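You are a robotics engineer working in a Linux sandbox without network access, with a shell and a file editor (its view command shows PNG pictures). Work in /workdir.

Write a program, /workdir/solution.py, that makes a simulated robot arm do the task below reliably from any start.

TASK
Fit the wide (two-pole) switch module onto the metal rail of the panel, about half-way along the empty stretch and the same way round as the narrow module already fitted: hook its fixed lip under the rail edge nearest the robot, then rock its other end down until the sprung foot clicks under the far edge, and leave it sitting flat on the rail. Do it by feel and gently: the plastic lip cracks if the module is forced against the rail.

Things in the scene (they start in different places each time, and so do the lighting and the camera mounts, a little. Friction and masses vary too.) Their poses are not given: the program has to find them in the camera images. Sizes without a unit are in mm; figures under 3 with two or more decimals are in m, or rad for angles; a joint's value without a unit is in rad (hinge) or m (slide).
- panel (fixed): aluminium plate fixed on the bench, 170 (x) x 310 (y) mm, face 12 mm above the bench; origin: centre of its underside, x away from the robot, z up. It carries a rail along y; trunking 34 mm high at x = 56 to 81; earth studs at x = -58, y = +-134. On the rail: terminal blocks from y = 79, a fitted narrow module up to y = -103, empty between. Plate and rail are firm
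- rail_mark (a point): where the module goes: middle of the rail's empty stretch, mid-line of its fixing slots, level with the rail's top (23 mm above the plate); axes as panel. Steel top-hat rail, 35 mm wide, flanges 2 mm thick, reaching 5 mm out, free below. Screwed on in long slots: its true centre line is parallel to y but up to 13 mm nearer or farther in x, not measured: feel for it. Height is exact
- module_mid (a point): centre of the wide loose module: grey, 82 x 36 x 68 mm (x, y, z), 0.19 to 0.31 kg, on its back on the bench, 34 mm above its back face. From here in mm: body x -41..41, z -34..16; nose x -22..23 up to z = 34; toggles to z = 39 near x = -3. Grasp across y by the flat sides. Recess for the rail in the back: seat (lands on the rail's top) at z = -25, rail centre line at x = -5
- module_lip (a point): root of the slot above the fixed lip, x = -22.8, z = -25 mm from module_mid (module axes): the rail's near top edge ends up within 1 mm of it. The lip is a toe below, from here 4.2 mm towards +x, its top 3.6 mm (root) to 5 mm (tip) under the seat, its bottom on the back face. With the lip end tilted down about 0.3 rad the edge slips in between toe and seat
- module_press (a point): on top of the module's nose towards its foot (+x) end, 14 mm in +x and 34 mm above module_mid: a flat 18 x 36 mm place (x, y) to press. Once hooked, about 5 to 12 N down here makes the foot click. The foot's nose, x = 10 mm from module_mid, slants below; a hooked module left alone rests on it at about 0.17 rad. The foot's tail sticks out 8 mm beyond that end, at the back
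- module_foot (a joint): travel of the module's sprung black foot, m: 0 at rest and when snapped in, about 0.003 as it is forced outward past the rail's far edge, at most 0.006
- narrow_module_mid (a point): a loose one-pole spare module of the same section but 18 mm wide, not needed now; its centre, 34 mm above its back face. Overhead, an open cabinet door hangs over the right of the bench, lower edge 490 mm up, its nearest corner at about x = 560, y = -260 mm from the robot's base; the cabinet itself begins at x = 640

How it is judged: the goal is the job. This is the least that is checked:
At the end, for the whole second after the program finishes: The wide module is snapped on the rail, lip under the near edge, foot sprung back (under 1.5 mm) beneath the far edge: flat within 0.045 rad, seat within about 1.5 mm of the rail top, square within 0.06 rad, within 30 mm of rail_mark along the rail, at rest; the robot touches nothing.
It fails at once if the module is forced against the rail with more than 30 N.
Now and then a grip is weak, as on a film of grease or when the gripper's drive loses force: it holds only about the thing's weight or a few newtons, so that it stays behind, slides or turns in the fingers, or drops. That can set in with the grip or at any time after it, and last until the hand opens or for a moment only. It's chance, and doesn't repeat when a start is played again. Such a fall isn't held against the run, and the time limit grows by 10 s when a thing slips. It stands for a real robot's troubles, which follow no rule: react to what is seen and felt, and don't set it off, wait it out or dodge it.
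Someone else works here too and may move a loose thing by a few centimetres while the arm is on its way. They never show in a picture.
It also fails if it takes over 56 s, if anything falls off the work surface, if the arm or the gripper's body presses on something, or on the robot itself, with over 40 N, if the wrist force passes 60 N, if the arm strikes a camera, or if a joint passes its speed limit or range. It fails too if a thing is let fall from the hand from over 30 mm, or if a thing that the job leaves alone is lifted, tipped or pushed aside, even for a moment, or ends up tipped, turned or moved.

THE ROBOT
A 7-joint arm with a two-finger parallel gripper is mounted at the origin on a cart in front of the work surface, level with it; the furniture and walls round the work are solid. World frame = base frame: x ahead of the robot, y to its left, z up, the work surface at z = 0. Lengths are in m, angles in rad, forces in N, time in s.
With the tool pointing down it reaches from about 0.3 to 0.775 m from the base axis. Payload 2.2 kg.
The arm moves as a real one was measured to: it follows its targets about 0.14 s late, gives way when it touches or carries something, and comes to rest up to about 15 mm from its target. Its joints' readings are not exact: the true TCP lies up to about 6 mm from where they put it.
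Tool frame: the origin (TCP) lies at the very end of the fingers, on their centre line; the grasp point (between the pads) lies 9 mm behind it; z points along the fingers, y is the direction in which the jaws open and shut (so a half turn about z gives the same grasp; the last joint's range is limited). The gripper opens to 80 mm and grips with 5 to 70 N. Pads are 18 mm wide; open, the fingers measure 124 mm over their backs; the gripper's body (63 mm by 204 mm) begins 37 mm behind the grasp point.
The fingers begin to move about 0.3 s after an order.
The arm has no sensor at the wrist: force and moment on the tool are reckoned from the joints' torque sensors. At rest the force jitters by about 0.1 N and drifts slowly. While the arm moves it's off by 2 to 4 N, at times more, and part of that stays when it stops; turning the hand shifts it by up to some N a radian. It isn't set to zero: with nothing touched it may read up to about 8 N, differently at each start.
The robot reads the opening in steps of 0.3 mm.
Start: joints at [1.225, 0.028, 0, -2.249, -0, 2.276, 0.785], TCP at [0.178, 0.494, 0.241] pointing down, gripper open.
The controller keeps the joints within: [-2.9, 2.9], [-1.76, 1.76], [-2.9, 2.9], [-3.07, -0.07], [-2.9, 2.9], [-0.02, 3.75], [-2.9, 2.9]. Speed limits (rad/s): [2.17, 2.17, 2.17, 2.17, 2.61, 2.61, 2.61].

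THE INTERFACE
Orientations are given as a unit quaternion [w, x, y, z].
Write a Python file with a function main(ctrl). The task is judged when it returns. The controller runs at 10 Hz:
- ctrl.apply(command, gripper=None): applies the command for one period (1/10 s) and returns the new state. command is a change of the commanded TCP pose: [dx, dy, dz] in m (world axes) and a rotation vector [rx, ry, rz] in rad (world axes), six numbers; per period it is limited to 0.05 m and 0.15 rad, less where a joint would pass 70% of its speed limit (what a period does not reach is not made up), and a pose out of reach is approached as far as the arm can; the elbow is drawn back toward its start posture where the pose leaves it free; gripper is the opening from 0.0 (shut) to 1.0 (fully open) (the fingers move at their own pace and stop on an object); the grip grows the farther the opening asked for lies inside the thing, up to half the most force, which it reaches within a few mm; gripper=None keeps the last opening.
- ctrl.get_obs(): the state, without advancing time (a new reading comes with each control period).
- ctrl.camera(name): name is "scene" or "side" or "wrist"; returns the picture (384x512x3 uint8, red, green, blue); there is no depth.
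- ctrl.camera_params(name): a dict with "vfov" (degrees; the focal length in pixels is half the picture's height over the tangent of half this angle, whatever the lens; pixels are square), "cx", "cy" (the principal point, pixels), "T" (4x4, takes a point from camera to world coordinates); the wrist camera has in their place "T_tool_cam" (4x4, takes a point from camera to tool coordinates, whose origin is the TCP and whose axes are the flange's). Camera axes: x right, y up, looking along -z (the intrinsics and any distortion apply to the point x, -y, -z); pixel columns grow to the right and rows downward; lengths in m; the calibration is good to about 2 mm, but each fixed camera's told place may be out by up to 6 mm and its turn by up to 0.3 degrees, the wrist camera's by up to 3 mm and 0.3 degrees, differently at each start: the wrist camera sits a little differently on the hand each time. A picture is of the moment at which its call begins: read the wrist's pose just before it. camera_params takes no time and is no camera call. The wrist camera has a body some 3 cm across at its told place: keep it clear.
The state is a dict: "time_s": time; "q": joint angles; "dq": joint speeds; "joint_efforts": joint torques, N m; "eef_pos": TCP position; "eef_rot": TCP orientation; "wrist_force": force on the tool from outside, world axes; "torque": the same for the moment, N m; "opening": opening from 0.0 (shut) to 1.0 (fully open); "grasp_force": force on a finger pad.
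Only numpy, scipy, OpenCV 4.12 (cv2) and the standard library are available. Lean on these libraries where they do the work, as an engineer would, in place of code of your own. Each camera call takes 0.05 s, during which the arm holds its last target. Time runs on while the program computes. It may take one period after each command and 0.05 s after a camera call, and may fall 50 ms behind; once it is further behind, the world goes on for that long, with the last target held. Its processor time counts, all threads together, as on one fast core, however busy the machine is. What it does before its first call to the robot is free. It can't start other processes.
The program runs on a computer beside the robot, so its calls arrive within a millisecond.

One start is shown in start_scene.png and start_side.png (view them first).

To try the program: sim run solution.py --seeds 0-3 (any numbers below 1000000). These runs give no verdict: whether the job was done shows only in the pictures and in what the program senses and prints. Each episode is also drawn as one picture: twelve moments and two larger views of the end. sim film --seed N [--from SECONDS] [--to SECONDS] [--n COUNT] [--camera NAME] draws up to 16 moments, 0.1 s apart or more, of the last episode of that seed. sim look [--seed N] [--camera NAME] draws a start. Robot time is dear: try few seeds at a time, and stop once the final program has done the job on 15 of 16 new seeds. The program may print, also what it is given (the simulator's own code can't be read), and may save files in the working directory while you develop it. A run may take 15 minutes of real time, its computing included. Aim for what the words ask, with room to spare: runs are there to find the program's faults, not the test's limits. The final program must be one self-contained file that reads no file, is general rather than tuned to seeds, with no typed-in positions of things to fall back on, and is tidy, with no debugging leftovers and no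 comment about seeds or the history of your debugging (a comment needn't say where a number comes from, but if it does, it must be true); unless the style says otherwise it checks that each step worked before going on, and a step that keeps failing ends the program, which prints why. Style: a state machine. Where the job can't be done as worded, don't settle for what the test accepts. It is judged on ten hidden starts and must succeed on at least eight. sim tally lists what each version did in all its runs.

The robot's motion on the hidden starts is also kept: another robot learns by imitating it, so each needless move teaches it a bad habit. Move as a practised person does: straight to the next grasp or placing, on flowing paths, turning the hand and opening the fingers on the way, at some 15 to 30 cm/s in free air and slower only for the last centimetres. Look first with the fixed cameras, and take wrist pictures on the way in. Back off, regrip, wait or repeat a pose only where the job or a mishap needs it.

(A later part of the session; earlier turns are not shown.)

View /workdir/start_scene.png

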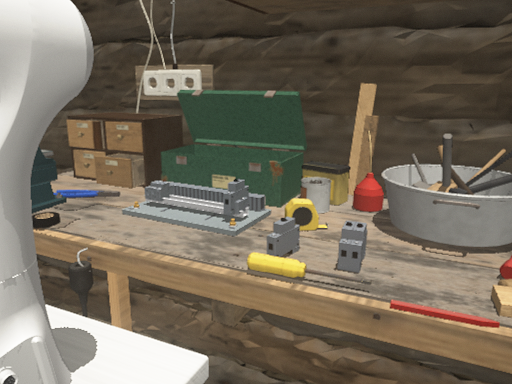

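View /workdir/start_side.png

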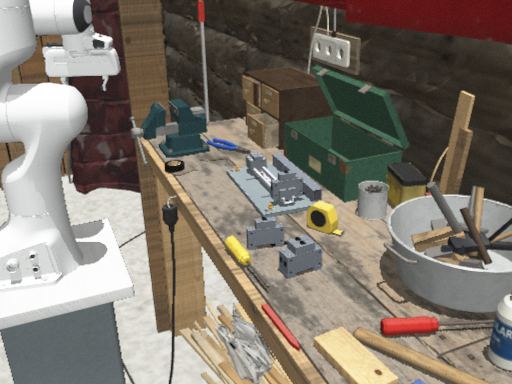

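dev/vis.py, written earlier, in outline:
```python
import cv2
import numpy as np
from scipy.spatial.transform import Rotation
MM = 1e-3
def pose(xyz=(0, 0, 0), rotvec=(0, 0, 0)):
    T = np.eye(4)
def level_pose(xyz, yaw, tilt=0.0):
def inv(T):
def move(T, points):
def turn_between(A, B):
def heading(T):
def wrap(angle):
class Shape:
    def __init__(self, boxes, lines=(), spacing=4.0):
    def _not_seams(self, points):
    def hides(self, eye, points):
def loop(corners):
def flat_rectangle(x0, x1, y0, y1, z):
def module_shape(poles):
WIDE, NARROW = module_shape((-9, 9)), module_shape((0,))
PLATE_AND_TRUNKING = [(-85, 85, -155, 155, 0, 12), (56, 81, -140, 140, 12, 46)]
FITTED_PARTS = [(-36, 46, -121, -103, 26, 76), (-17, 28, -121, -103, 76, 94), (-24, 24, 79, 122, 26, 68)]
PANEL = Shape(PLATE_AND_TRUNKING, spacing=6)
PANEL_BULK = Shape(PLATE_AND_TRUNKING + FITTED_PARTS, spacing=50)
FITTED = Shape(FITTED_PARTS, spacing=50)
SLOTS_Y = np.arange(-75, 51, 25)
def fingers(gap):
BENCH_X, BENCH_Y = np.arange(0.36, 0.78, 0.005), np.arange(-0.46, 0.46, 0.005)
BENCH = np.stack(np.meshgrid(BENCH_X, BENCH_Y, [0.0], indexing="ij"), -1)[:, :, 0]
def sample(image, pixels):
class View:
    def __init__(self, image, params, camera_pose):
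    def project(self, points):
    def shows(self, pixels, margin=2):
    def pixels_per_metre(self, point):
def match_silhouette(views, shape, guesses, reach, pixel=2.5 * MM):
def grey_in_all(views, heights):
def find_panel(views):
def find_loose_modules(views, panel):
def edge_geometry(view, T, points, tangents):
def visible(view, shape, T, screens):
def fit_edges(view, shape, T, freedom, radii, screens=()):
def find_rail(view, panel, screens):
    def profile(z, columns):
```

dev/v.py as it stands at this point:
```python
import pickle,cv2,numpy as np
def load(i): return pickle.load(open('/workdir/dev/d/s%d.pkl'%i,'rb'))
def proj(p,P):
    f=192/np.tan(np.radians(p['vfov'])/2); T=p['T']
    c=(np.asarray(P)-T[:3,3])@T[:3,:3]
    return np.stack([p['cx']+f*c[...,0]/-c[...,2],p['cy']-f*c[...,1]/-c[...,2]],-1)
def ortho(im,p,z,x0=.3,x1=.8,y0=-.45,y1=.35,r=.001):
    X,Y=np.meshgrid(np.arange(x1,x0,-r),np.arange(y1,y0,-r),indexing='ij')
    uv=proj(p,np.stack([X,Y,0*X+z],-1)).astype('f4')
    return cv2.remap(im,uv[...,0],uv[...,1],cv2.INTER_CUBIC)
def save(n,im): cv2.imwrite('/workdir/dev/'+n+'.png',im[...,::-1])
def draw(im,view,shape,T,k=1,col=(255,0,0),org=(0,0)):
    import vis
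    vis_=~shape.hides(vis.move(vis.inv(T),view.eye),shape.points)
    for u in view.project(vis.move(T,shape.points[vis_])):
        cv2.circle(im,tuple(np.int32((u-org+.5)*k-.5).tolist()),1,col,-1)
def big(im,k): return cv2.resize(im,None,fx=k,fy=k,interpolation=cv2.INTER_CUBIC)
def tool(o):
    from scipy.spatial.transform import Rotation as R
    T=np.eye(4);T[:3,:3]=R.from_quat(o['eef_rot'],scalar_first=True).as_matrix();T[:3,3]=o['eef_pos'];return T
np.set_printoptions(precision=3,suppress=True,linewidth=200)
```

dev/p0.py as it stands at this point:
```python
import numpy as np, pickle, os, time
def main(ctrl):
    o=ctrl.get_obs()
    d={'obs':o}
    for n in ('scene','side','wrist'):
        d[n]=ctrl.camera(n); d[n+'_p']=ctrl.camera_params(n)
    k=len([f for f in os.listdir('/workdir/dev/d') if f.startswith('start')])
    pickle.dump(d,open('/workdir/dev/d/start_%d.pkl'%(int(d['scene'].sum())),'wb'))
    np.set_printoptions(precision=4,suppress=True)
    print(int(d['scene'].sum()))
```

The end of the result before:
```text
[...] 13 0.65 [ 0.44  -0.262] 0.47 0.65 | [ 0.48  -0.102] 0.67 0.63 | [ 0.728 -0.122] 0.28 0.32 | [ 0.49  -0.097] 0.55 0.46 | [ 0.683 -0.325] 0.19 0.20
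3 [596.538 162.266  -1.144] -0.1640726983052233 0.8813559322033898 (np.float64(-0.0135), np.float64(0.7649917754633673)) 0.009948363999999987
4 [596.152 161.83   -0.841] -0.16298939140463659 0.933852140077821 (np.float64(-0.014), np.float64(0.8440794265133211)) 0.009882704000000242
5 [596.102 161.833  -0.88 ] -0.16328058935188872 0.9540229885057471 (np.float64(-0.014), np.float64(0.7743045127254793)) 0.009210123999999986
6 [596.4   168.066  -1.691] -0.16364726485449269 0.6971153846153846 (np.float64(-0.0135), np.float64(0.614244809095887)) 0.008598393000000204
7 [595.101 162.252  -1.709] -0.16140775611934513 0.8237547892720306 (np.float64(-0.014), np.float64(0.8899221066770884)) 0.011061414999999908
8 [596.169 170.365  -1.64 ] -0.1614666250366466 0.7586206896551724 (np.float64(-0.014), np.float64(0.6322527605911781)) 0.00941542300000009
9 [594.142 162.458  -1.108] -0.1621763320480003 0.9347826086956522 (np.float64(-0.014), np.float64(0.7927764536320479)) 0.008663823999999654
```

```bash
cd /workdir/dev; cat > ctl.py <<'E'


# ---------------------------------------------------------------- arm

DT = 0.1
STIFFNESS = 1000.0      # N/m, roughly, with which the arm gives way
FULL_OPENING = 0.08


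def between(A, B, share):
    T = pose(rotvec=share * turn_between(A, B)) @ A
    T[:3, 3] = A[:3, 3] + share * (B[:3, 3] - A[:3, 3])
    return T


def difference(A, B):
    return np.r_[B[:3, 3] - A[:3, 3], turn_between(A, B)]


def offset(T, change):
    moved = pose(rotvec=change[3:]) @ T
    moved[:3, 3] = T[:3, 3] + change[:3]
    return moved


def raised(T, height):
    return pose((0, 0, height)) @ T


class Arm:
    """Follows target poses; a slowly learnt trim makes up for the joints' friction and sag."""

    def __init__(self, ctrl):
        self.ctrl = ctrl
        self.read(ctrl.get_obs())
        self.command = self.tool.copy()
        self.targets = deque([self.tool] * 3, maxlen=3)
        self.trim = np.zeros(6)
        self.grip = 1.0
        self.speed = 0.0
        self.period = DT

    def read(self, obs):
        self.obs = obs
        self.time = obs["time_s"]
        self.tool = pose(obs["eef_pos"], Rotation.from_quat(obs["eef_rot"], scalar_first=True).as_rotvec())
        self.force = np.array(obs["wrist_force"])
        self.gap = obs["opening"] * FULL_OPENING

    @property
    def target(self):
        return self.targets[-1]

    def error(self):
        """How far the tool is from where, given the arm's lag, it should now be."""
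        return difference(self.tool, between(self.targets[-1], self.targets[-2], 0.9))

    def step(self, target=None, correction=None):
        target = self.target if target is None else target
        if correction is None:
            pace = np.linalg.norm(difference(self.targets[0], self.target)[:3]) / (2 * DT)
            correction = self.error() * (0.35 if pace < 0.1 else 0.1)
        limit = np.repeat((0.035, 0.08), 3)
        self.trim = np.clip(self.trim + correction, -limit, limit)
        self.targets.append(target)
        change = difference(self.command, offset(target, self.trim))
        change /= max(1, np.linalg.norm(change[:3]) / 0.048, np.linalg.norm(change[3:]) / 0.14)
        self.command = offset(self.command, change)
        self.read(self.ctrl.apply(change, self.grip))
        self.period = DT

    def travel(self, route, speed=0.27, end_speed=0.02):
        """Steps through the poses that route() gives, asked anew each period, rounding the corners. Yields the way left."""
        start, leg, share = self.target, 0, 0.0
        recent = deque([start] * 4, maxlen=4)
        while True:
            poses = [start] + route()
            lengths = [max(np.linalg.norm(d[:3]), 0.3 * np.linalg.norm(d[3:]), 1e-6) for d in map(difference, poses, poses[1:])]
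            left = sum(lengths[leg:]) - share * lengths[leg]
            self.speed = min(speed, self.speed + 0.1, np.sqrt(end_speed ** 2 + 0.6 * max(left, 0)))
            way = share * lengths[leg] + self.speed * self.period
            while way > lengths[leg] and leg < len(lengths) - 1:
                way -= lengths[leg]
                leg += 1
            share = min(way / lengths[leg], 1.0)
            recent.append(between(poses[leg], poses[leg + 1], share))
            self.step(offset(recent[-1], np.mean([difference(recent[-1], T) for T in recent], 0)))
            if left < 1e-6 and np.linalg.norm(difference(self.target, poses[-1])[:3]) < 2 * MM:
                self.speed = 0.0
                return
            yield left

    def look(self, name="wrist"):
        params = self.ctrl.camera_params(name)
        self.read(self.ctrl.get_obs())
        image = self.ctrl.camera(name)
        self.period += 0.05
        return View(image, params, self.tool @ params["T_tool_cam"] if name == "wrist" else np.array(params["T"]))


# ---------------------------------------------------------------- the job

HAND_DOWN = pose(rotvec=(np.pi, 0, 0))
GRASP = pose((0.005, 0, 0.002)) @ HAND_DOWN      # tool in the module's axes
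LIP = np.array([-22.8, 0, -25]) * MM
HOOK_TILT = 0.33
LEAD_IN = 0.011


class Job:
    def __init__(self, ctrl):
        self.arm = Arm(ctrl)

    def survey(self):
        views = [self.arm.look("scene"), self.arm.look("side")]
        self.arm.period = DT
        _, self.panel = find_panel(views)
        self.rail_x = -0.01
        found = sorted(find_loose_modules(views, self.panel), key=lambda f: -max(f[1:]))
        found = [found[0]] + [f for f in found if np.linalg.norm(f[0][:3, 3] - found[0][0][:3, 3]) > 0.05][:1]
        self.module = max(found, key=lambda f: f[1] - f[2])[0]
        return self.approach

    def see_panel(self, view, screens):
        T, q = fit_edges(view, PANEL, self.panel, [.01, .01, .005, .003, .003, .05], (20, 14, 10, 6, 3, 2), [(FITTED, self.panel)] + screens)
        x, s = find_rail(view, T, screens)
        print("%.1f panel" % self.arm.time, T[:3, 3] * 1e3, "%.3f q %.2f rail %.1f %.2f" % (heading(T), q, x * 1e3, s), move(T, (x, 0, 0)) * 1e3)
        if q > 0.6:
            self.panel = level_pose(T[:3, 3], heading(T))
            if s > 0.35:
                self.rail_x = x

    def approach(self):
        arm = self.arm
        over_panel = level_pose(move(self.panel, (-0.08, -0.02, 0.22)), heading(self.panel) + 0.2) @ HAND_DOWN
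        arm.grip = 0.75
        n = 0
        for left in arm.travel(lambda: [over_panel, raised(self.module @ GRASP, 0.12), self.module @ GRASP]):
            n += 1
            if n % 2: continue
            if np.linalg.norm(arm.tool[:2, 3] - over_panel[:2, 3]) < 0.08:
                self.see_panel(arm.look(), [(fingers(arm.gap), arm.tool)])
            elif np.linalg.norm(arm.tool[:2, 3] - self.module[:2, 3]) < 0.13:
                view = arm.look()
                T = self.module
                s = 0
                if arm.tool[2, 3] > 0.1:
                    s, T = match_silhouette([view], WIDE, [T @ level_pose((0, 0, 0), a) for a in np.arange(-0.6, 0.61, 0.15)], 0.05)
                T, q = fit_edges(view, WIDE, T, [.01, .01, .005, .003, .003, .1], (8, 5, 3, 2), [(fingers(arm.gap), arm.tool)])
                print("%.1f module" % arm.time, T[:3, 3] * 1e3, "%.3f s %.2f q %.2f" % (heading(T), s, q))
                if q > 0.55:
                    self.module = level_pose(T[:3, 3], heading(T))
        return self.grasp

    def see_held(self):
        arm = self.arm
        view = arm.look()
        T, q = fit_edges(view, WIDE, arm.tool @ self.held, [.005, .002, .005, .005, .1, .005], (8, 5, 3, 2), [(fingers(arm.gap), arm.tool)])
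        self.held = inv(arm.tool) @ T
        print("%.1f held" % arm.time, difference(inv(GRASP), self.held) * 1e3, "q %.2f" % q, "grip %.1f" % arm.obs["grasp_force"])
        return view

    def grasp(self):
        arm = self.arm
        arm.grip = 0.0
        for _ in range(12):
            arm.step()
            if arm.obs["grasp_force"] > 20:
                break
        self.held = inv(GRASP)
        self.see_held()
        return self.carry

    def at_rail(self, tilt, back=0.0, up=0.0):
        """Tool pose with the module tilted about the rail's near edge, its lip drawn back along the seat and lifted."""
        edge = self.panel @ level_pose((self.rail_x - 0.0175, -0.012, 0.035 + up), 0, tilt)
        return edge @ pose(-LIP - (back, 0, 0)) @ inv(self.held)

    def carry(self):
        arm = self.arm
        lift = raised(arm.target, 0.1)
        n = 0
        for left in arm.travel(lambda: [lift, self.panel @ pose((0, -0.09, 0)) @ inv(self.panel) @ self.at_rail(0.25, LEAD_IN, 0.1), self.at_rail(HOOK_TILT, LEAD_IN, 0.07), self.at_rail(HOOK_TILT, LEAD_IN, 0.012)]):
            n += 1
            if n % 2: continue
            view = self.see_held()
            if left < 0.15:
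                self.see_panel(view, [(fingers(arm.gap), arm.tool), (WIDE, arm.tool @ self.held)])
        return self.touch

    def edge_in_module(self):
        M = self.arm.tool @ self.held
        edge = move(self.panel, (self.rail_x - 0.0175, -0.012, 0.035))
        return move(inv(M), edge) - LIP, np.arcsin(M[2, 0])

    def load(self):
        return (self.arm.force - self.rest_force) @ self.panel[:3, :3]

    def say(self, name):
        e, t = self.edge_in_module()
        print("%.1f %s" % (self.arm.time, name), e * 1e3, "tilt %.3f" % t, "F", self.load(), "trim", self.arm.trim * 1e3, "%.1f" % self.arm.obs["grasp_force"])

    def touch(self):
        arm = self.arm
        up = 0.012
        forces = [arm.force]
        while up > -0.012:
            up -= 0.002
            arm.step(self.at_rail(HOOK_TILT, LEAD_IN, up))
            if len(forces) < 3:
                forces.append(arm.force)
            self.rest_force = np.mean(forces, 0)
            self.say("touch")
            if self.load()[2] > 2.5:
                break
        self.up = up
        return self.hook

    def press_step(self, target, forward, down):
        """One period with the push on the rail held at the given forces; None leaves that direction to position control."""
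        arm, axes = self.arm, self.panel[:3, :3]
        correction = 0.3 * arm.error()
        local, load = correction[:3] @ axes, self.load()
        if forward is not None:
            local[0] = np.clip(0.4 * (forward + load[0]) / STIFFNESS, -0.002, 0.0015)
        local[2] = np.clip(0.4 * (load[2] - down) / STIFFNESS, -0.0015, 0.002)
        correction[:3] = axes @ local
        arm.step(target, correction)

    def hook(self):
        back = LEAD_IN
        for i in range(30):
            back -= 0.0015
            self.press_step(self.at_rail(HOOK_TILT, max(back, -0.002), self.up), None if back > -0.002 else 7, 3)
            self.say("hook")
            if self.load()[0] < -6:
                break
        self.back = max(back, -0.002)
        self.see_held()
        return self.rock

    def rock(self):
        tilt = HOOK_TILT
        base = self.arm.target
        pivot = self.panel @ pose((self.rail_x - 0.0175, -0.012, 0.035))
        pivot[:3, 3] = move(base @ self.held, LIP)
        for i in range(24):
            tilt = max(tilt - 0.02, -0.02)
            self.press_step(pivot @ level_pose((0, 0, 0), 0, tilt - HOOK_TILT) @ inv(pivot) @ base, 5, 4 if tilt > 0.22 else 10)
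            self.say("rock")
            if i % 3 == 2: self.see_held()
        return self.release

    def release(self):
        arm = self.arm
        arm.grip = 0.75
        for i in range(6):
            self.press_step(arm.target, 0, 0)
            self.say("rel")
        goal = raised(arm.target, 0.1)
        for _ in arm.travel(lambda: [goal]):
            pass
        arm.look()
        return None


def main(ctrl):
    job = Job(ctrl)
    state = job.survey
    while state:
        print("%.1f" % job.arm.time, state.__name__)
        state = state()
E
cat > build.sh <<'E'
cd /workdir/dev; (echo "from collections import deque"; cat vis.py ctl.py) > sol.py
E
cat > run.py <<'E'
import sys, pickle, numpy as np, traceback
sys.path.insert(0,'/workdir/dev')
np.set_printoptions(precision=1,suppress=True,linewidth=200)
src=open('/workdir/dev/sol.py').read(); G={'__name__':'sol'}; exec(compile(src,'sol.py','exec'),G)
class Rec:
    def __init__(s,c): s.c=c; s.log=[]; s.pics=[]
    def apply(s,c,g=None):
        o=s.c.apply(c,g); s.log.append((o,np.array(c),g)); return o
    def get_obs(s): return s.c.get_obs()
    def camera_params(s,n): return s.c.camera_params(n)
    def camera(s,n):
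        o=s.c.get_obs(); im=s.c.camera(n); s.pics.append((n,o,im,s.c.camera_params(n))); return im
def main(ctrl):
    r=Rec(ctrl)
    try: G['main'](r)
    except Exception: print(traceback.format_exc())
    finally:
        k=int(r.pics[0][2].sum()); print('LOG',k)
        pickle.dump((r.log,r.pics),open('/workdir/dev/d/r_%d.pkl'%k,'wb'))
E
sh build.sh; cd ..; sim run dev/run.py --seeds 0
```

```text
seed 0: ran (17.09 s, 0.24 s of it while the program computed)
  peaks (forces smoothed over 0.04 s; joint_speed as a share of its limit): {'wrist_N': 13.62, 'joint_speed': 0.37}
  printed:
    0.0 survey
    0.1 approach
    2.3 panel [596.  162.2  -1. ] -0.164 q 0.94 rail -14.0 0.72 [582.2 164.5  -1. ]
    2.6 panel [595.6 162.1  -0.7] -0.164 q 0.88 rail -14.0 0.73 [581.8 164.3  -0.7]
    3.6 module [ 474.3 -281.5   30.5] -0.298 s 0.76 q 0.63
    3.9 module [ 473.5 -280.9   30.8] -0.294 s 0.81 q 0.66
    4.1 module [ 473.1 -280.    31.6] -0.296 s 0.84 q 0.84
    4.4 module [ 472.5 -279.9   31.6] -0.294 s 0.80 q 0.75
    4.6 module [ 472.4 -279.9   32.1] -0.296 s 0.00 q 0.74
    4.9 grasp
    5.5 held [-1.3 -0.4  2.6 -0.1 10.3  0.3] q 0.11 grip 34.9
    5.5 carry
    5.7 held [-1.3 -1.2  2.4  0.2 10.3  0.4] q 0.19 grip 34.9
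    6.0 held [-1.4 -1.1  2.5  0.3 10.3  0.8] q 0.18 grip 34.9
    6.2 held [-1.5 -1.   2.8  0.4  9.8  1.1] q 0.18 grip 34.9
    6.5 held [-1.7 -0.8  3.5  0.5 10.4  1.3] q 0.21 grip 34.9
    6.7 held [-2.3 -0.6  5.   0.3 21.6  1.7] q 0.25 grip 34.9
    7.0 held [-4.   0.4  9.   1.1 38.7  2.1] q 0.23 grip 34.9
    7.2 held [-4.1  0.5  9.1  1.2 38.4  2.6] q 0.25 grip 34.9
    7.5 held [-4.3  0.5  9.7  1.7 39.7  2.8] q 0.27 grip 34.9
    7.5 panel [594.1 162.7  -1. ] -0.162 q 0.97 rail -14.0 0.81 [580.3 164.9  -1. ]
    7.7 held [-4.1  0.5  9.6  1.5 38.6  3.1] q 0.24 grip 34.9
    7.7 panel [594.4 162.9  -1.6] -0.161 q 0.93 rail -14.0 0.78 [580.6 165.2  -1.6]
    8.0 held [-4.2  0.6  9.8  1.3 41.8  3.4] q 0.29 grip 34.9
    8.0 panel [594.6 162.7  -1.8] -0.162 q 0.91 rail -14.0 0.81 [580.8 165.   -1.8]
    8.2 held [-4.4  0.6 10.3  1.6 48.1  3.3] q 0.31 grip 34.9
    8.2 panel [594.7 163.8  -2.8] -0.162 q 0.58 rail -14.0 0.83 [580.9 166.1  -2.8]
    8.4 touch
    8.5 touch [ 12.   -1.6 -15. ] tilt 0.329 F [0.6 0.1 0.1] trim [  7.    4.9   4.7  -4.6 -24.1  -5.5] 34.9
    8.6 touch [ 10.7  -0.8 -10.2] tilt 0.330 F [ 0.1  0.2 -0.3] trim [  8.9   4.    4.6  -3.3 -26.3  -4.8] 34.9
    8.7 touch [ 8.8 -0.4 -7.4] tilt 0.332 F [-0.2 -0.2  0.3] trim [  9.9   3.5   4.6  -1.8 -26.7  -3.5] 34.9
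    8.8 touch [ 7.3  0.  -5.6] tilt 0.335 F [ 0.3 -0.   0.4] trim [ 10.    3.3   4.6  -0.5 -26.1  -1.7] 34.9
    8.9 touch [ 7.1  0.2 -4. ] tilt 0.336 F [0.  0.4 0.5] trim [  9.5   3.4   4.4   0.7 -24.6   0.5] 34.9
    9.0 touch [ 7.8  0.1 -2.4] tilt 0.336 F [-0.1 -0.4  1.1] trim [  8.7   3.5   3.9   1.8 -22.6   2.5] 34.9
    9.1 touch [ 9.1 -0.2 -0.6] tilt 0.335 F [-0.8 -0.9  0.7] trim [  8.1   3.6   3.4   2.9 -20.6   4.2] 34.9
    9.2 touch [10.6 -0.3  1.5] tilt 0.334 F [-0.1 -1.   1.2] trim [  7.6   3.7   2.8   4.  -18.9   5.4] 34.9
    9.3 touch [12.  -0.3  3.7] tilt 0.333 F [ 0.3 -0.5  1.4] trim [  7.3   3.6   2.5   5.1 -17.5   6. ] 34.9
    9.4 touch [13.3 -0.2  5.9] tilt 0.332 F [0.3 0.3 0.6] trim [  7.2   3.4   2.3   6.  -16.4   6.3] 34.9
    9.5 touch [14.4  0.   7.9] tilt 0.330 F [ 0.5 -0.4  0. ] trim [  7.3   3.3   2.4   6.6 -16.    6.4] 34.9
    9.6 touch [15.2  0.3  9.8] tilt 0.329 F [ 0.1 -0.4  0.5] trim [  7.6   3.3   2.5   6.8 -15.9   6.4] 34.9
    9.6 hook
    9.7 hook [15.6  0.4 11.5] tilt 0.329 F [ 0.1 -1.4  0.4] trim [  7.8   3.3   1.5   6.7 -16.2   6.3] 34.9
    9.8 hook [15.1  0.4 12.9] tilt 0.328 F [-0.1 -1.4  0.4] trim [  8.    3.4   0.5   6.5 -16.6   6.2] 34.9
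    9.9 hook [13.9  0.2 13.8] tilt 0.329 F [-0.1 -1.6  1.2] trim [  8.4   3.5  -0.6   6.2 -17.1   6.1] 34.9
    10.0 hook [12.2 -0.  14.7] tilt 0.330 F [-0.8 -2.1  2.2] trim [  8.8   3.5  -1.3   5.9 -17.4   6. ] 34.9
    10.1 hook [10.2 -0.5 14.8] tilt 0.332 F [-0.5 -0.4  1.7] trim [  9.    3.4  -1.6   5.5 -17.5   5.9] 34.9
    10.2 hook [ 8.4 -0.8 15.1] tilt 0.333 F [-0.5 -0.3  2.7] trim [  9.1   3.3  -2.1   4.9 -16.9   5.7] 34.9
    10.3 hook [ 6.6 -1.  15.2] tilt 0.334 F [ 0.5 -0.7  0.9] trim [  9.    3.1  -2.3   4.1 -15.9   5.5] 34.9
    10.4 hook [ 5.  -0.8 15.9] tilt 0.335 F [-0.3 -0.4  1.8] trim [  8.9   2.8  -3.1   3.  -14.4   5.1] 34.9
    10.5 hook [ 3.3 -0.9 16.2] tilt 0.336 F [-1.1  0.2  2.5] trim [ 10.3   2.4  -3.6   1.8 -12.6   4.7] 34.9
    10.6 hook [ 1.5 -1.1 16.4] tilt 0.338 F [-1.1  0.2  3.1] trim [ 11.8   2.   -3.8   0.4 -10.5   4.3] 34.9
    10.7 hook [-0.2 -1.2 16.5] tilt 0.338 F [-1.   0.1  3.6] trim [13.2  1.4 -3.7 -1.4 -7.9  3.6] 34.9
    10.8 hook [-1.5 -1.1 16.6] tilt 0.337 F [-1.9  0.2  3.5] trim [14.6  0.9 -3.5 -3.4 -5.1  3. ] 34.9
    10.9 hook [-1.8 -1.1 16.7] tilt 0.333 F [-3.4  0.4  4.8] trim [16.1  0.4 -3.3 -5.  -2.8  2.4] 34.9
    11.0 hook [-1.8 -1.  16.6] tilt 0.329 F [-3.4  0.8  3.3] trim [17.4 -0.2 -2.6 -5.9 -1.8  1.8] 34.8
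    11.1 hook [-1.9 -1.1 16.7] tilt 0.326 F [-4.4  0.5  3.6] trim [18.8 -0.7 -2.5 -6.3 -2.1  1.3] 34.8
    11.2 hook [-2.1 -1.  16.7] tilt 0.324 F [-5.2  0.2  3.4] trim [19.8 -1.2 -2.2 -6.2 -3.4  0.8] 34.8
    11.3 hook [-2.1 -1.  16.7] tilt 0.322 F [-5.9  0.1  3.2] trim [20.4 -1.7 -2.1 -6.  -5.4  0.3] 34.8
    11.4 hook [-2.1 -1.1 16.7] tilt 0.322 F [-6.1  0.3  3.5] trim [20.8 -2.1 -2.  -5.8 -7.7 -0.1] 34.8
    11.4 held [-5.   0.8 11.   1.5 41.4  3.6] q 0.23 grip 34.8
    11.4 rock
    11.5 rock [-1.5 -0.7 17.3] tilt 0.314 F [-6.1  1.7  3.1] trim [ 20.3  -2.3  -2.2  -5.6 -10.1  -0.6] 34.8
    11.6 rock [-1.4 -0.4 17.2] tilt 0.307 F [-6.1  1.5  3.5] trim [ 19.9  -2.6  -2.6  -5.4 -12.3  -0.7] 34.8
    11.7 rock [-1.4 -0.3 17.1] tilt 0.294 F [-4.2  0.5  2.8] trim [ 19.4  -2.7  -2.8  -4.  -10.8  -0.6] 34.8
    11.7 held [-5.4  1.  12.   1.4 46.8  3.9] q 0.24 grip 34.8
    11.9 rock [-1.2 -0.1 18.2] tilt 0.276 F [-3.9  0.9  2.8] trim [19.7 -3.  -3.2 -0.8 -7.6 -0.4] 34.8
    12.0 rock [-1.2 -0.1 18.2] tilt 0.257 F [-3.7  1.3  1.9] trim [20.1 -3.3 -3.7  3.4 -5.4 -0.4] 34.8
    12.1 rock [-1.3 -0.1 18.2] tilt 0.235 F [-5.4  1.2  3.8] trim [20.5 -3.6 -5.2  7.4 -2.9 -0.3] 34.8
    12.1 held [-5.8  1.1 12.9  1.3 50.4  4.3] q 0.24 grip 34.8
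    12.2 rock [-1.1  0.1 19.2] tilt 0.210 F [-6.5  1.6  4.5] trim [20.3 -3.8 -6.7 10.6 -0.8 -0.3] 34.8
    12.3 rock [-1.1  0.1 19.2] tilt 0.192 F [-6.8  2.2  4.8] trim [19.7 -3.9 -8.2 12.4 -1.4 -0.7] 34.8
    12.4 rock [-1.1  0.2 19.2] tilt 0.173 F [-6.9  2.2  5.1] trim [19.  -4.  -9.7 13.8 -1.2 -1. ] 34.8
    12.4 held [-5.2  1.  12.9  1.3 62.4  4.3] q 0.24 grip 34.8
    12.6 rock [-2.1  0.1 19.9] tilt 0.161 F [-5.8  2.2  6.6] trim [ 18.2  -4.  -11.2  14.8  -0.5  -1.4] 34.9
    12.7 rock [-2.1  0.1 19.8] tilt 0.145 F [-5.6  2.   5.8] trim [ 17.9  -4.  -12.6  15.1  -0.9  -1.6] 34.9
    12.8 rock [-2.2  0.2 19.9] tilt 0.127 F [-5.2  2.6  6.6] trim [ 17.7  -4.1 -14.1  15.5  -0.2  -1.7] 34.9
    12.8 held [-4.5  1.1 13.3  1.3 84.7  4.3] q 0.19 grip 34.9
    12.9 rock [-3.5  0.3 21.3] tilt 0.124 F [-8.1  0.3 10.2] trim [ 17.6  -4.1 -15.4  16.    1.   -1.7] 35.0
    13.0 rock [-3.4  0.3 20.7] tilt 0.108 F [-5.5  0.7  7.9] trim [ 16.4  -4.  -15.3  16.2   0.8  -1.3] 35.0
    13.1 rock [-3.5  0.4 20.1] tilt 0.090 F [-5.8  0.8  8.6] trim [ 16.2  -4.  -16.2  16.6   1.7  -1. ] 35.0
    13.1 held [-5.3  0.8 14.3  1.4 83.1  4.2] q 0.15 grip 35.0
    13.3 rock [-2.7  0.2 20.2] tilt 0.063 F [-7.2 -0.3  8.9] trim [ 15.8  -3.9 -16.7  17.2   3.3  -0.8] 35.0
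    13.4 rock [-2.5  0.2 19.6] tilt 0.047 F [-9.  -0.3  9.6] trim [ 14.9  -3.8 -17.2  17.8   3.4  -0.6] 35.0
    13.5 rock [-2.2  0.3 19.2] tilt 0.030 F [-10.6   0.3   9.9] trim [ 13.4  -3.5 -17.3  18.4   4.4  -0.5] 35.0
    13.5 held [-6.4  0.4 13.9  1.2 60.7  4.4] q 0.21 grip 35.0
    13.6 rock [-0.6 -0.1 17.6] tilt -0.006 F [-9.6 -0.5  9.8] trim [ 11.4  -3.2 -17.4  19.3   6.2  -0.2] 35.0
    13.7 rock [-0.5 -0.2 17.6] tilt -0.007 F [-8.8 -0.7  9.8] trim [  9.6  -2.9 -17.5  19.9   6.5   0.3] 35.0
    13.8 rock [-0.5 -0.2 17.6] tilt -0.008 F [-8.8 -1.1  9.8] trim [  8.1  -2.6 -17.6  20.3   6.4   0.8] 35.0
    13.8 held [-5.6  0.2 12.3  1.1 63.8  4.4] q 0.23 grip 35.0
    14.0 rock [-1.4 -0.3 16.1] tilt -0.005 F [-8.8 -1.4 10.3] trim [  6.6  -2.3 -17.6  20.6   6.3   1.3] 35.0
    14.1 rock [-1.4 -0.4 16.1] tilt -0.005 F [-8.8 -1.6 10.2] trim [  5.1  -2.  -17.5  20.6   6.2   1.7] 35.0
    14.2 rock [-1.4 -0.4 16.1] tilt -0.005 F [-8.5 -2.  10.6] trim [  3.6  -1.8 -17.5  20.6   6.    2.1] 35.0
    14.2 held [-5.   0.1 11.2  0.9 61.8  4.6] q 0.23 grip 35.0
    14.2 release
    14.3 rel [-1.9 -0.6 15.1] tilt -0.007 F [-8.2 -2.2 11. ] trim [  1.6  -1.5 -15.5  20.4   5.8   2.5] 35.0
    14.4 rel [-1.9 -0.6 15.1] tilt -0.007 F [-7.7 -2.5 11.3] trim [ -0.3  -1.1 -13.5  20.2   5.5   2.8] 35.0
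    14.5 rel [-1.9 -0.6 15.1] tilt -0.007 F [-7.5 -2.8 11.6] trim [ -2.3  -0.8 -11.5  19.9   5.2   3.1] 35.0
    14.6 rel [-0.6 -0.2 17. ] tilt -0.012 F [ 0.  -0.6 -0.9] trim [-4.3 -0.5 -9.5 19.6  4.9  3.5] 0.0
    14.7 rel [ 1.4  0.5 20.1] tilt -0.016 F [-0.1  0.  -1.3] trim [-4.3 -0.4 -9.8 19.1  3.4  3.4] 0.0
    14.8 rel [ 1.3  0.4 20.9] tilt -0.015 F [-0.1 -0.   0.7] trim [ -4.3  -0.1 -10.3  18.7   0.4   3.1] 0.0
    LOG 80597175
seed 0 drawn, picture: /workdir/pics/film_16_0.png
1 run
```

```bash
cd /workdir/dev; cat >> v.py <<'E'
def run(k): return pickle.load(open('/workdir/dev/d/r_%d.pkl'%k,'rb'))
def wview(p):
    import vis
    n,o,im,pp=p
    return vis.View(im,pp,tool(o)@pp['T_tool_cam'] if n=='wrist' else pp['T'])
def sheet(ims,w=4):
    ims=list(ims); ims+=[ims[0]*0]*(-len(ims)%w)
    return np.vstack([np.hstack(ims[i:i+w]) for i in range(0,len(ims),w)])
def lab(im,t):
    im=im.copy(); cv2.putText(im,t,(5,18),0,.6,(255,255,0),2); return im
E
python3 - <<'E'
from v import *
log,pics=run(80597175)
save('a',sheet([lab(p[2],'%.1f'%p[1]['time_s']) for p in [pics[i] for i in (7,8,9,11,14,17,19,20,21,24,29,30)]]))
print(len(pics))
E
```

View /workdir/dev/a.png

View /workdir/pics/film_16_0.png

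```text
31
```

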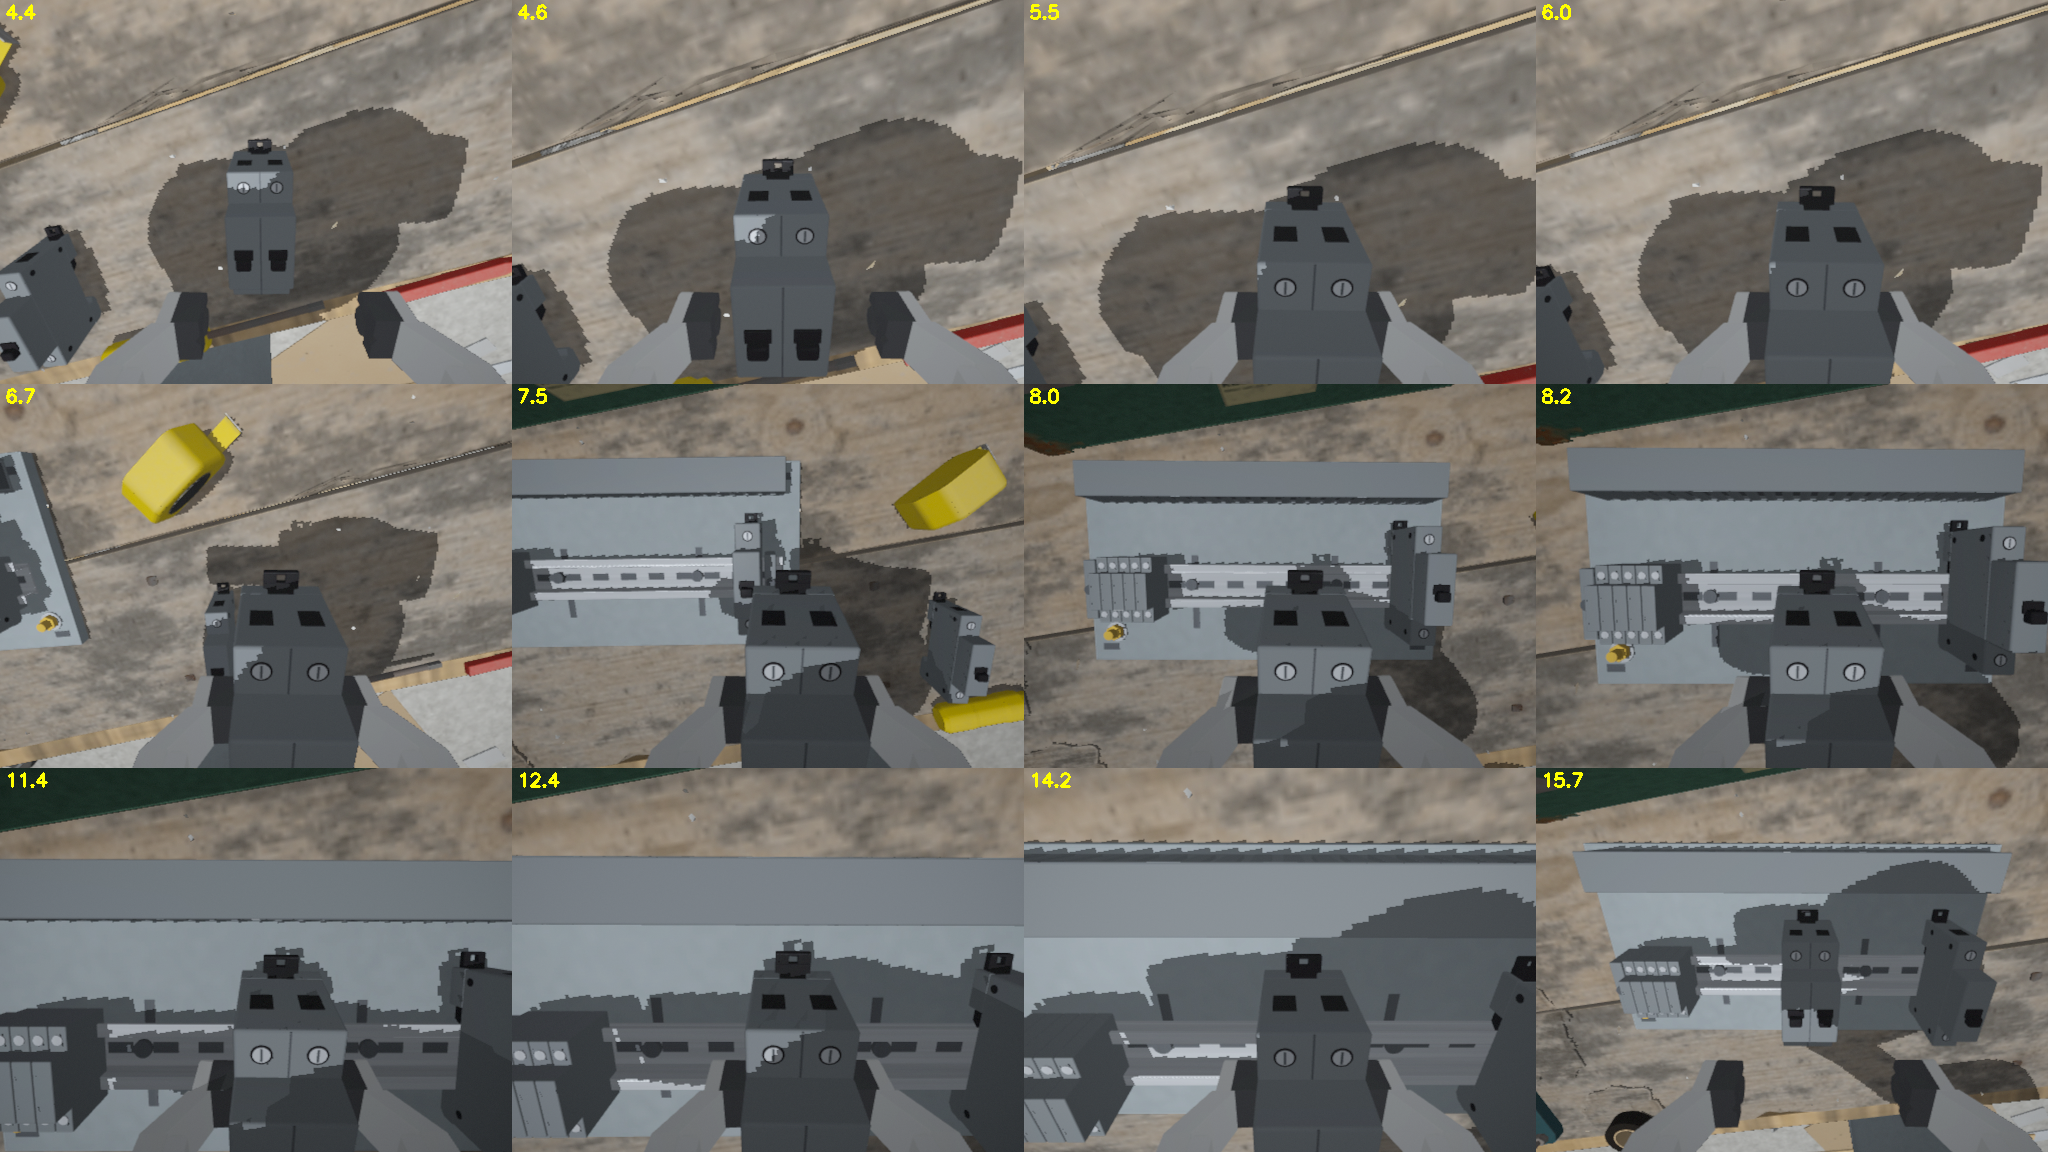

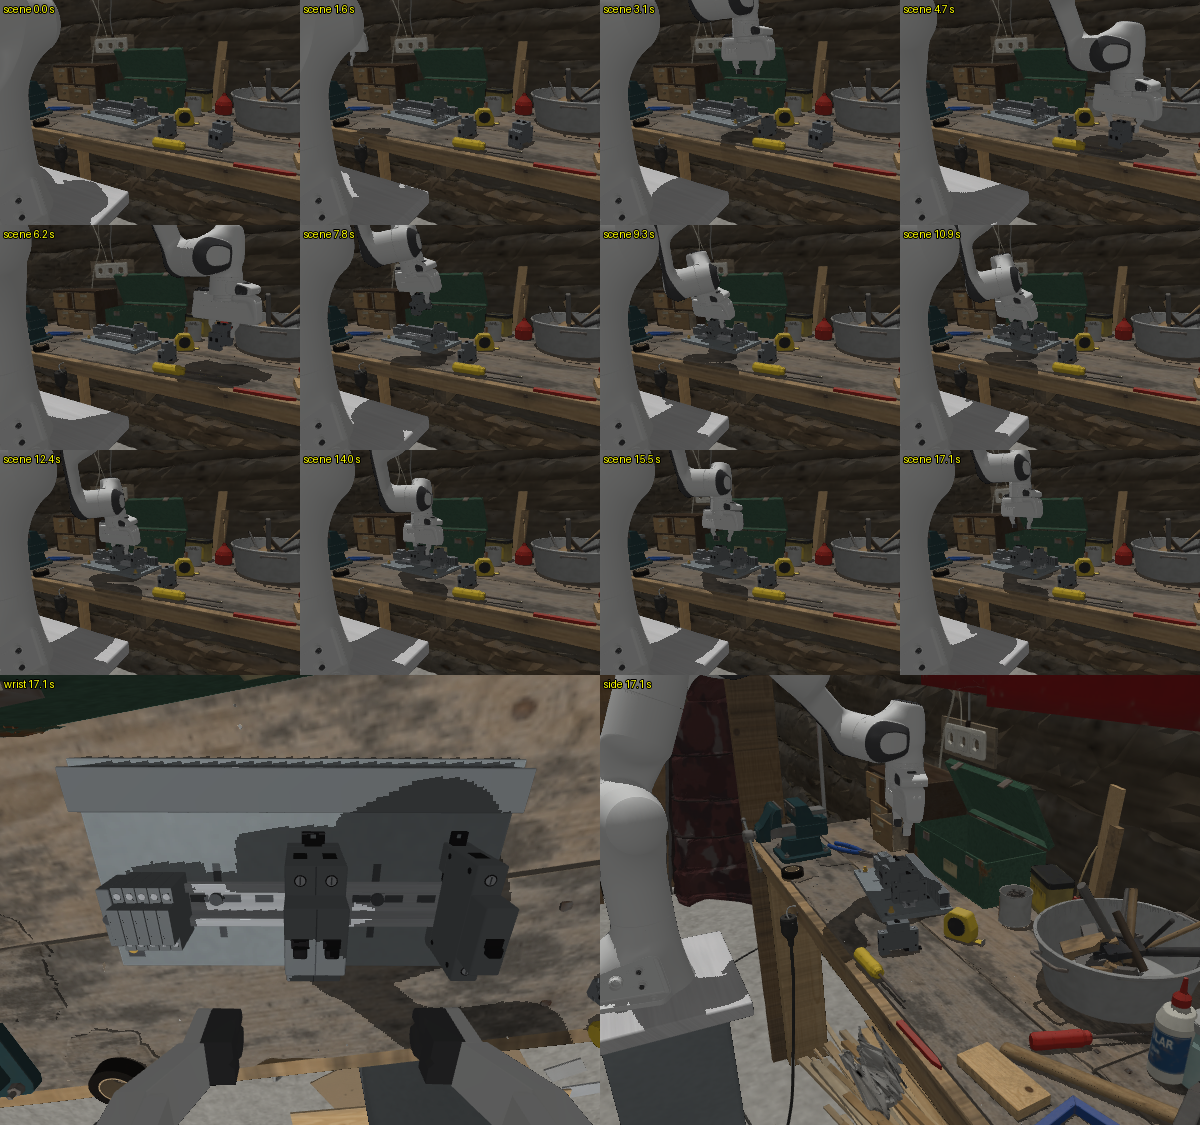

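```bash
cd /workdir/dev; cat > t4.py <<'E'
from v import *
from vis import *
log,pics=run(80597175)
def rect(p,T,o,a,b,na,nb,k=10):
    A,B=np.meshgrid(np.arange(na*k)/k,np.arange(nb*k)/k,indexing='ij')
    P=(np.array(o)+A[...,None]*a+B[...,None]*b)*MM
    im=cv2.remap(p[2],wview(p).project(move(T,P)).astype('f4'),None,cv2.INTER_CUBIC)
    im=np.clip(im*2.,0,255).astype('u1'); im[::10*k,::4]=(255,0,0); im[::4,::10*k]=(255,0,0); return im
X,Y,Z=np.eye(3)
rows=[]
for i in (7,8,9):
    p=pics[i]; T=level_pose((.4724,-.2799,.032),-.296)
    if i<9: T,q=fit_edges(wview(p),WIDE,T,[.01,.01,.005,.003,.003,.1],(4,3,2,2)); print(T[:3,3],q)
    rows.append(np.hstack([rect(p,T,(41,20,20),-Z,-Y,60,40),rect(p,T,(60,20,16),-X,-Y,60,40),rect(p,T,(60,20,-28),-X,-Y,60,40),rect(p,T,(60,20,-32),-X,-Y,60,40)]))
save('a',np.vstack(rows))
save('b',np.hstack([big(np.clip(pics[i][2][160:384,210:390]*2.,0,255).astype('u1'),4) for i in (9,25)]))
E
python3 t4.py
```

View /workdir/dev/a.png

View /workdir/dev/b.png

```text
[ 0.473 -0.28   0.032] 0.7476190476190476
[ 0.472 -0.28   0.032] 0.7395833333333334
```

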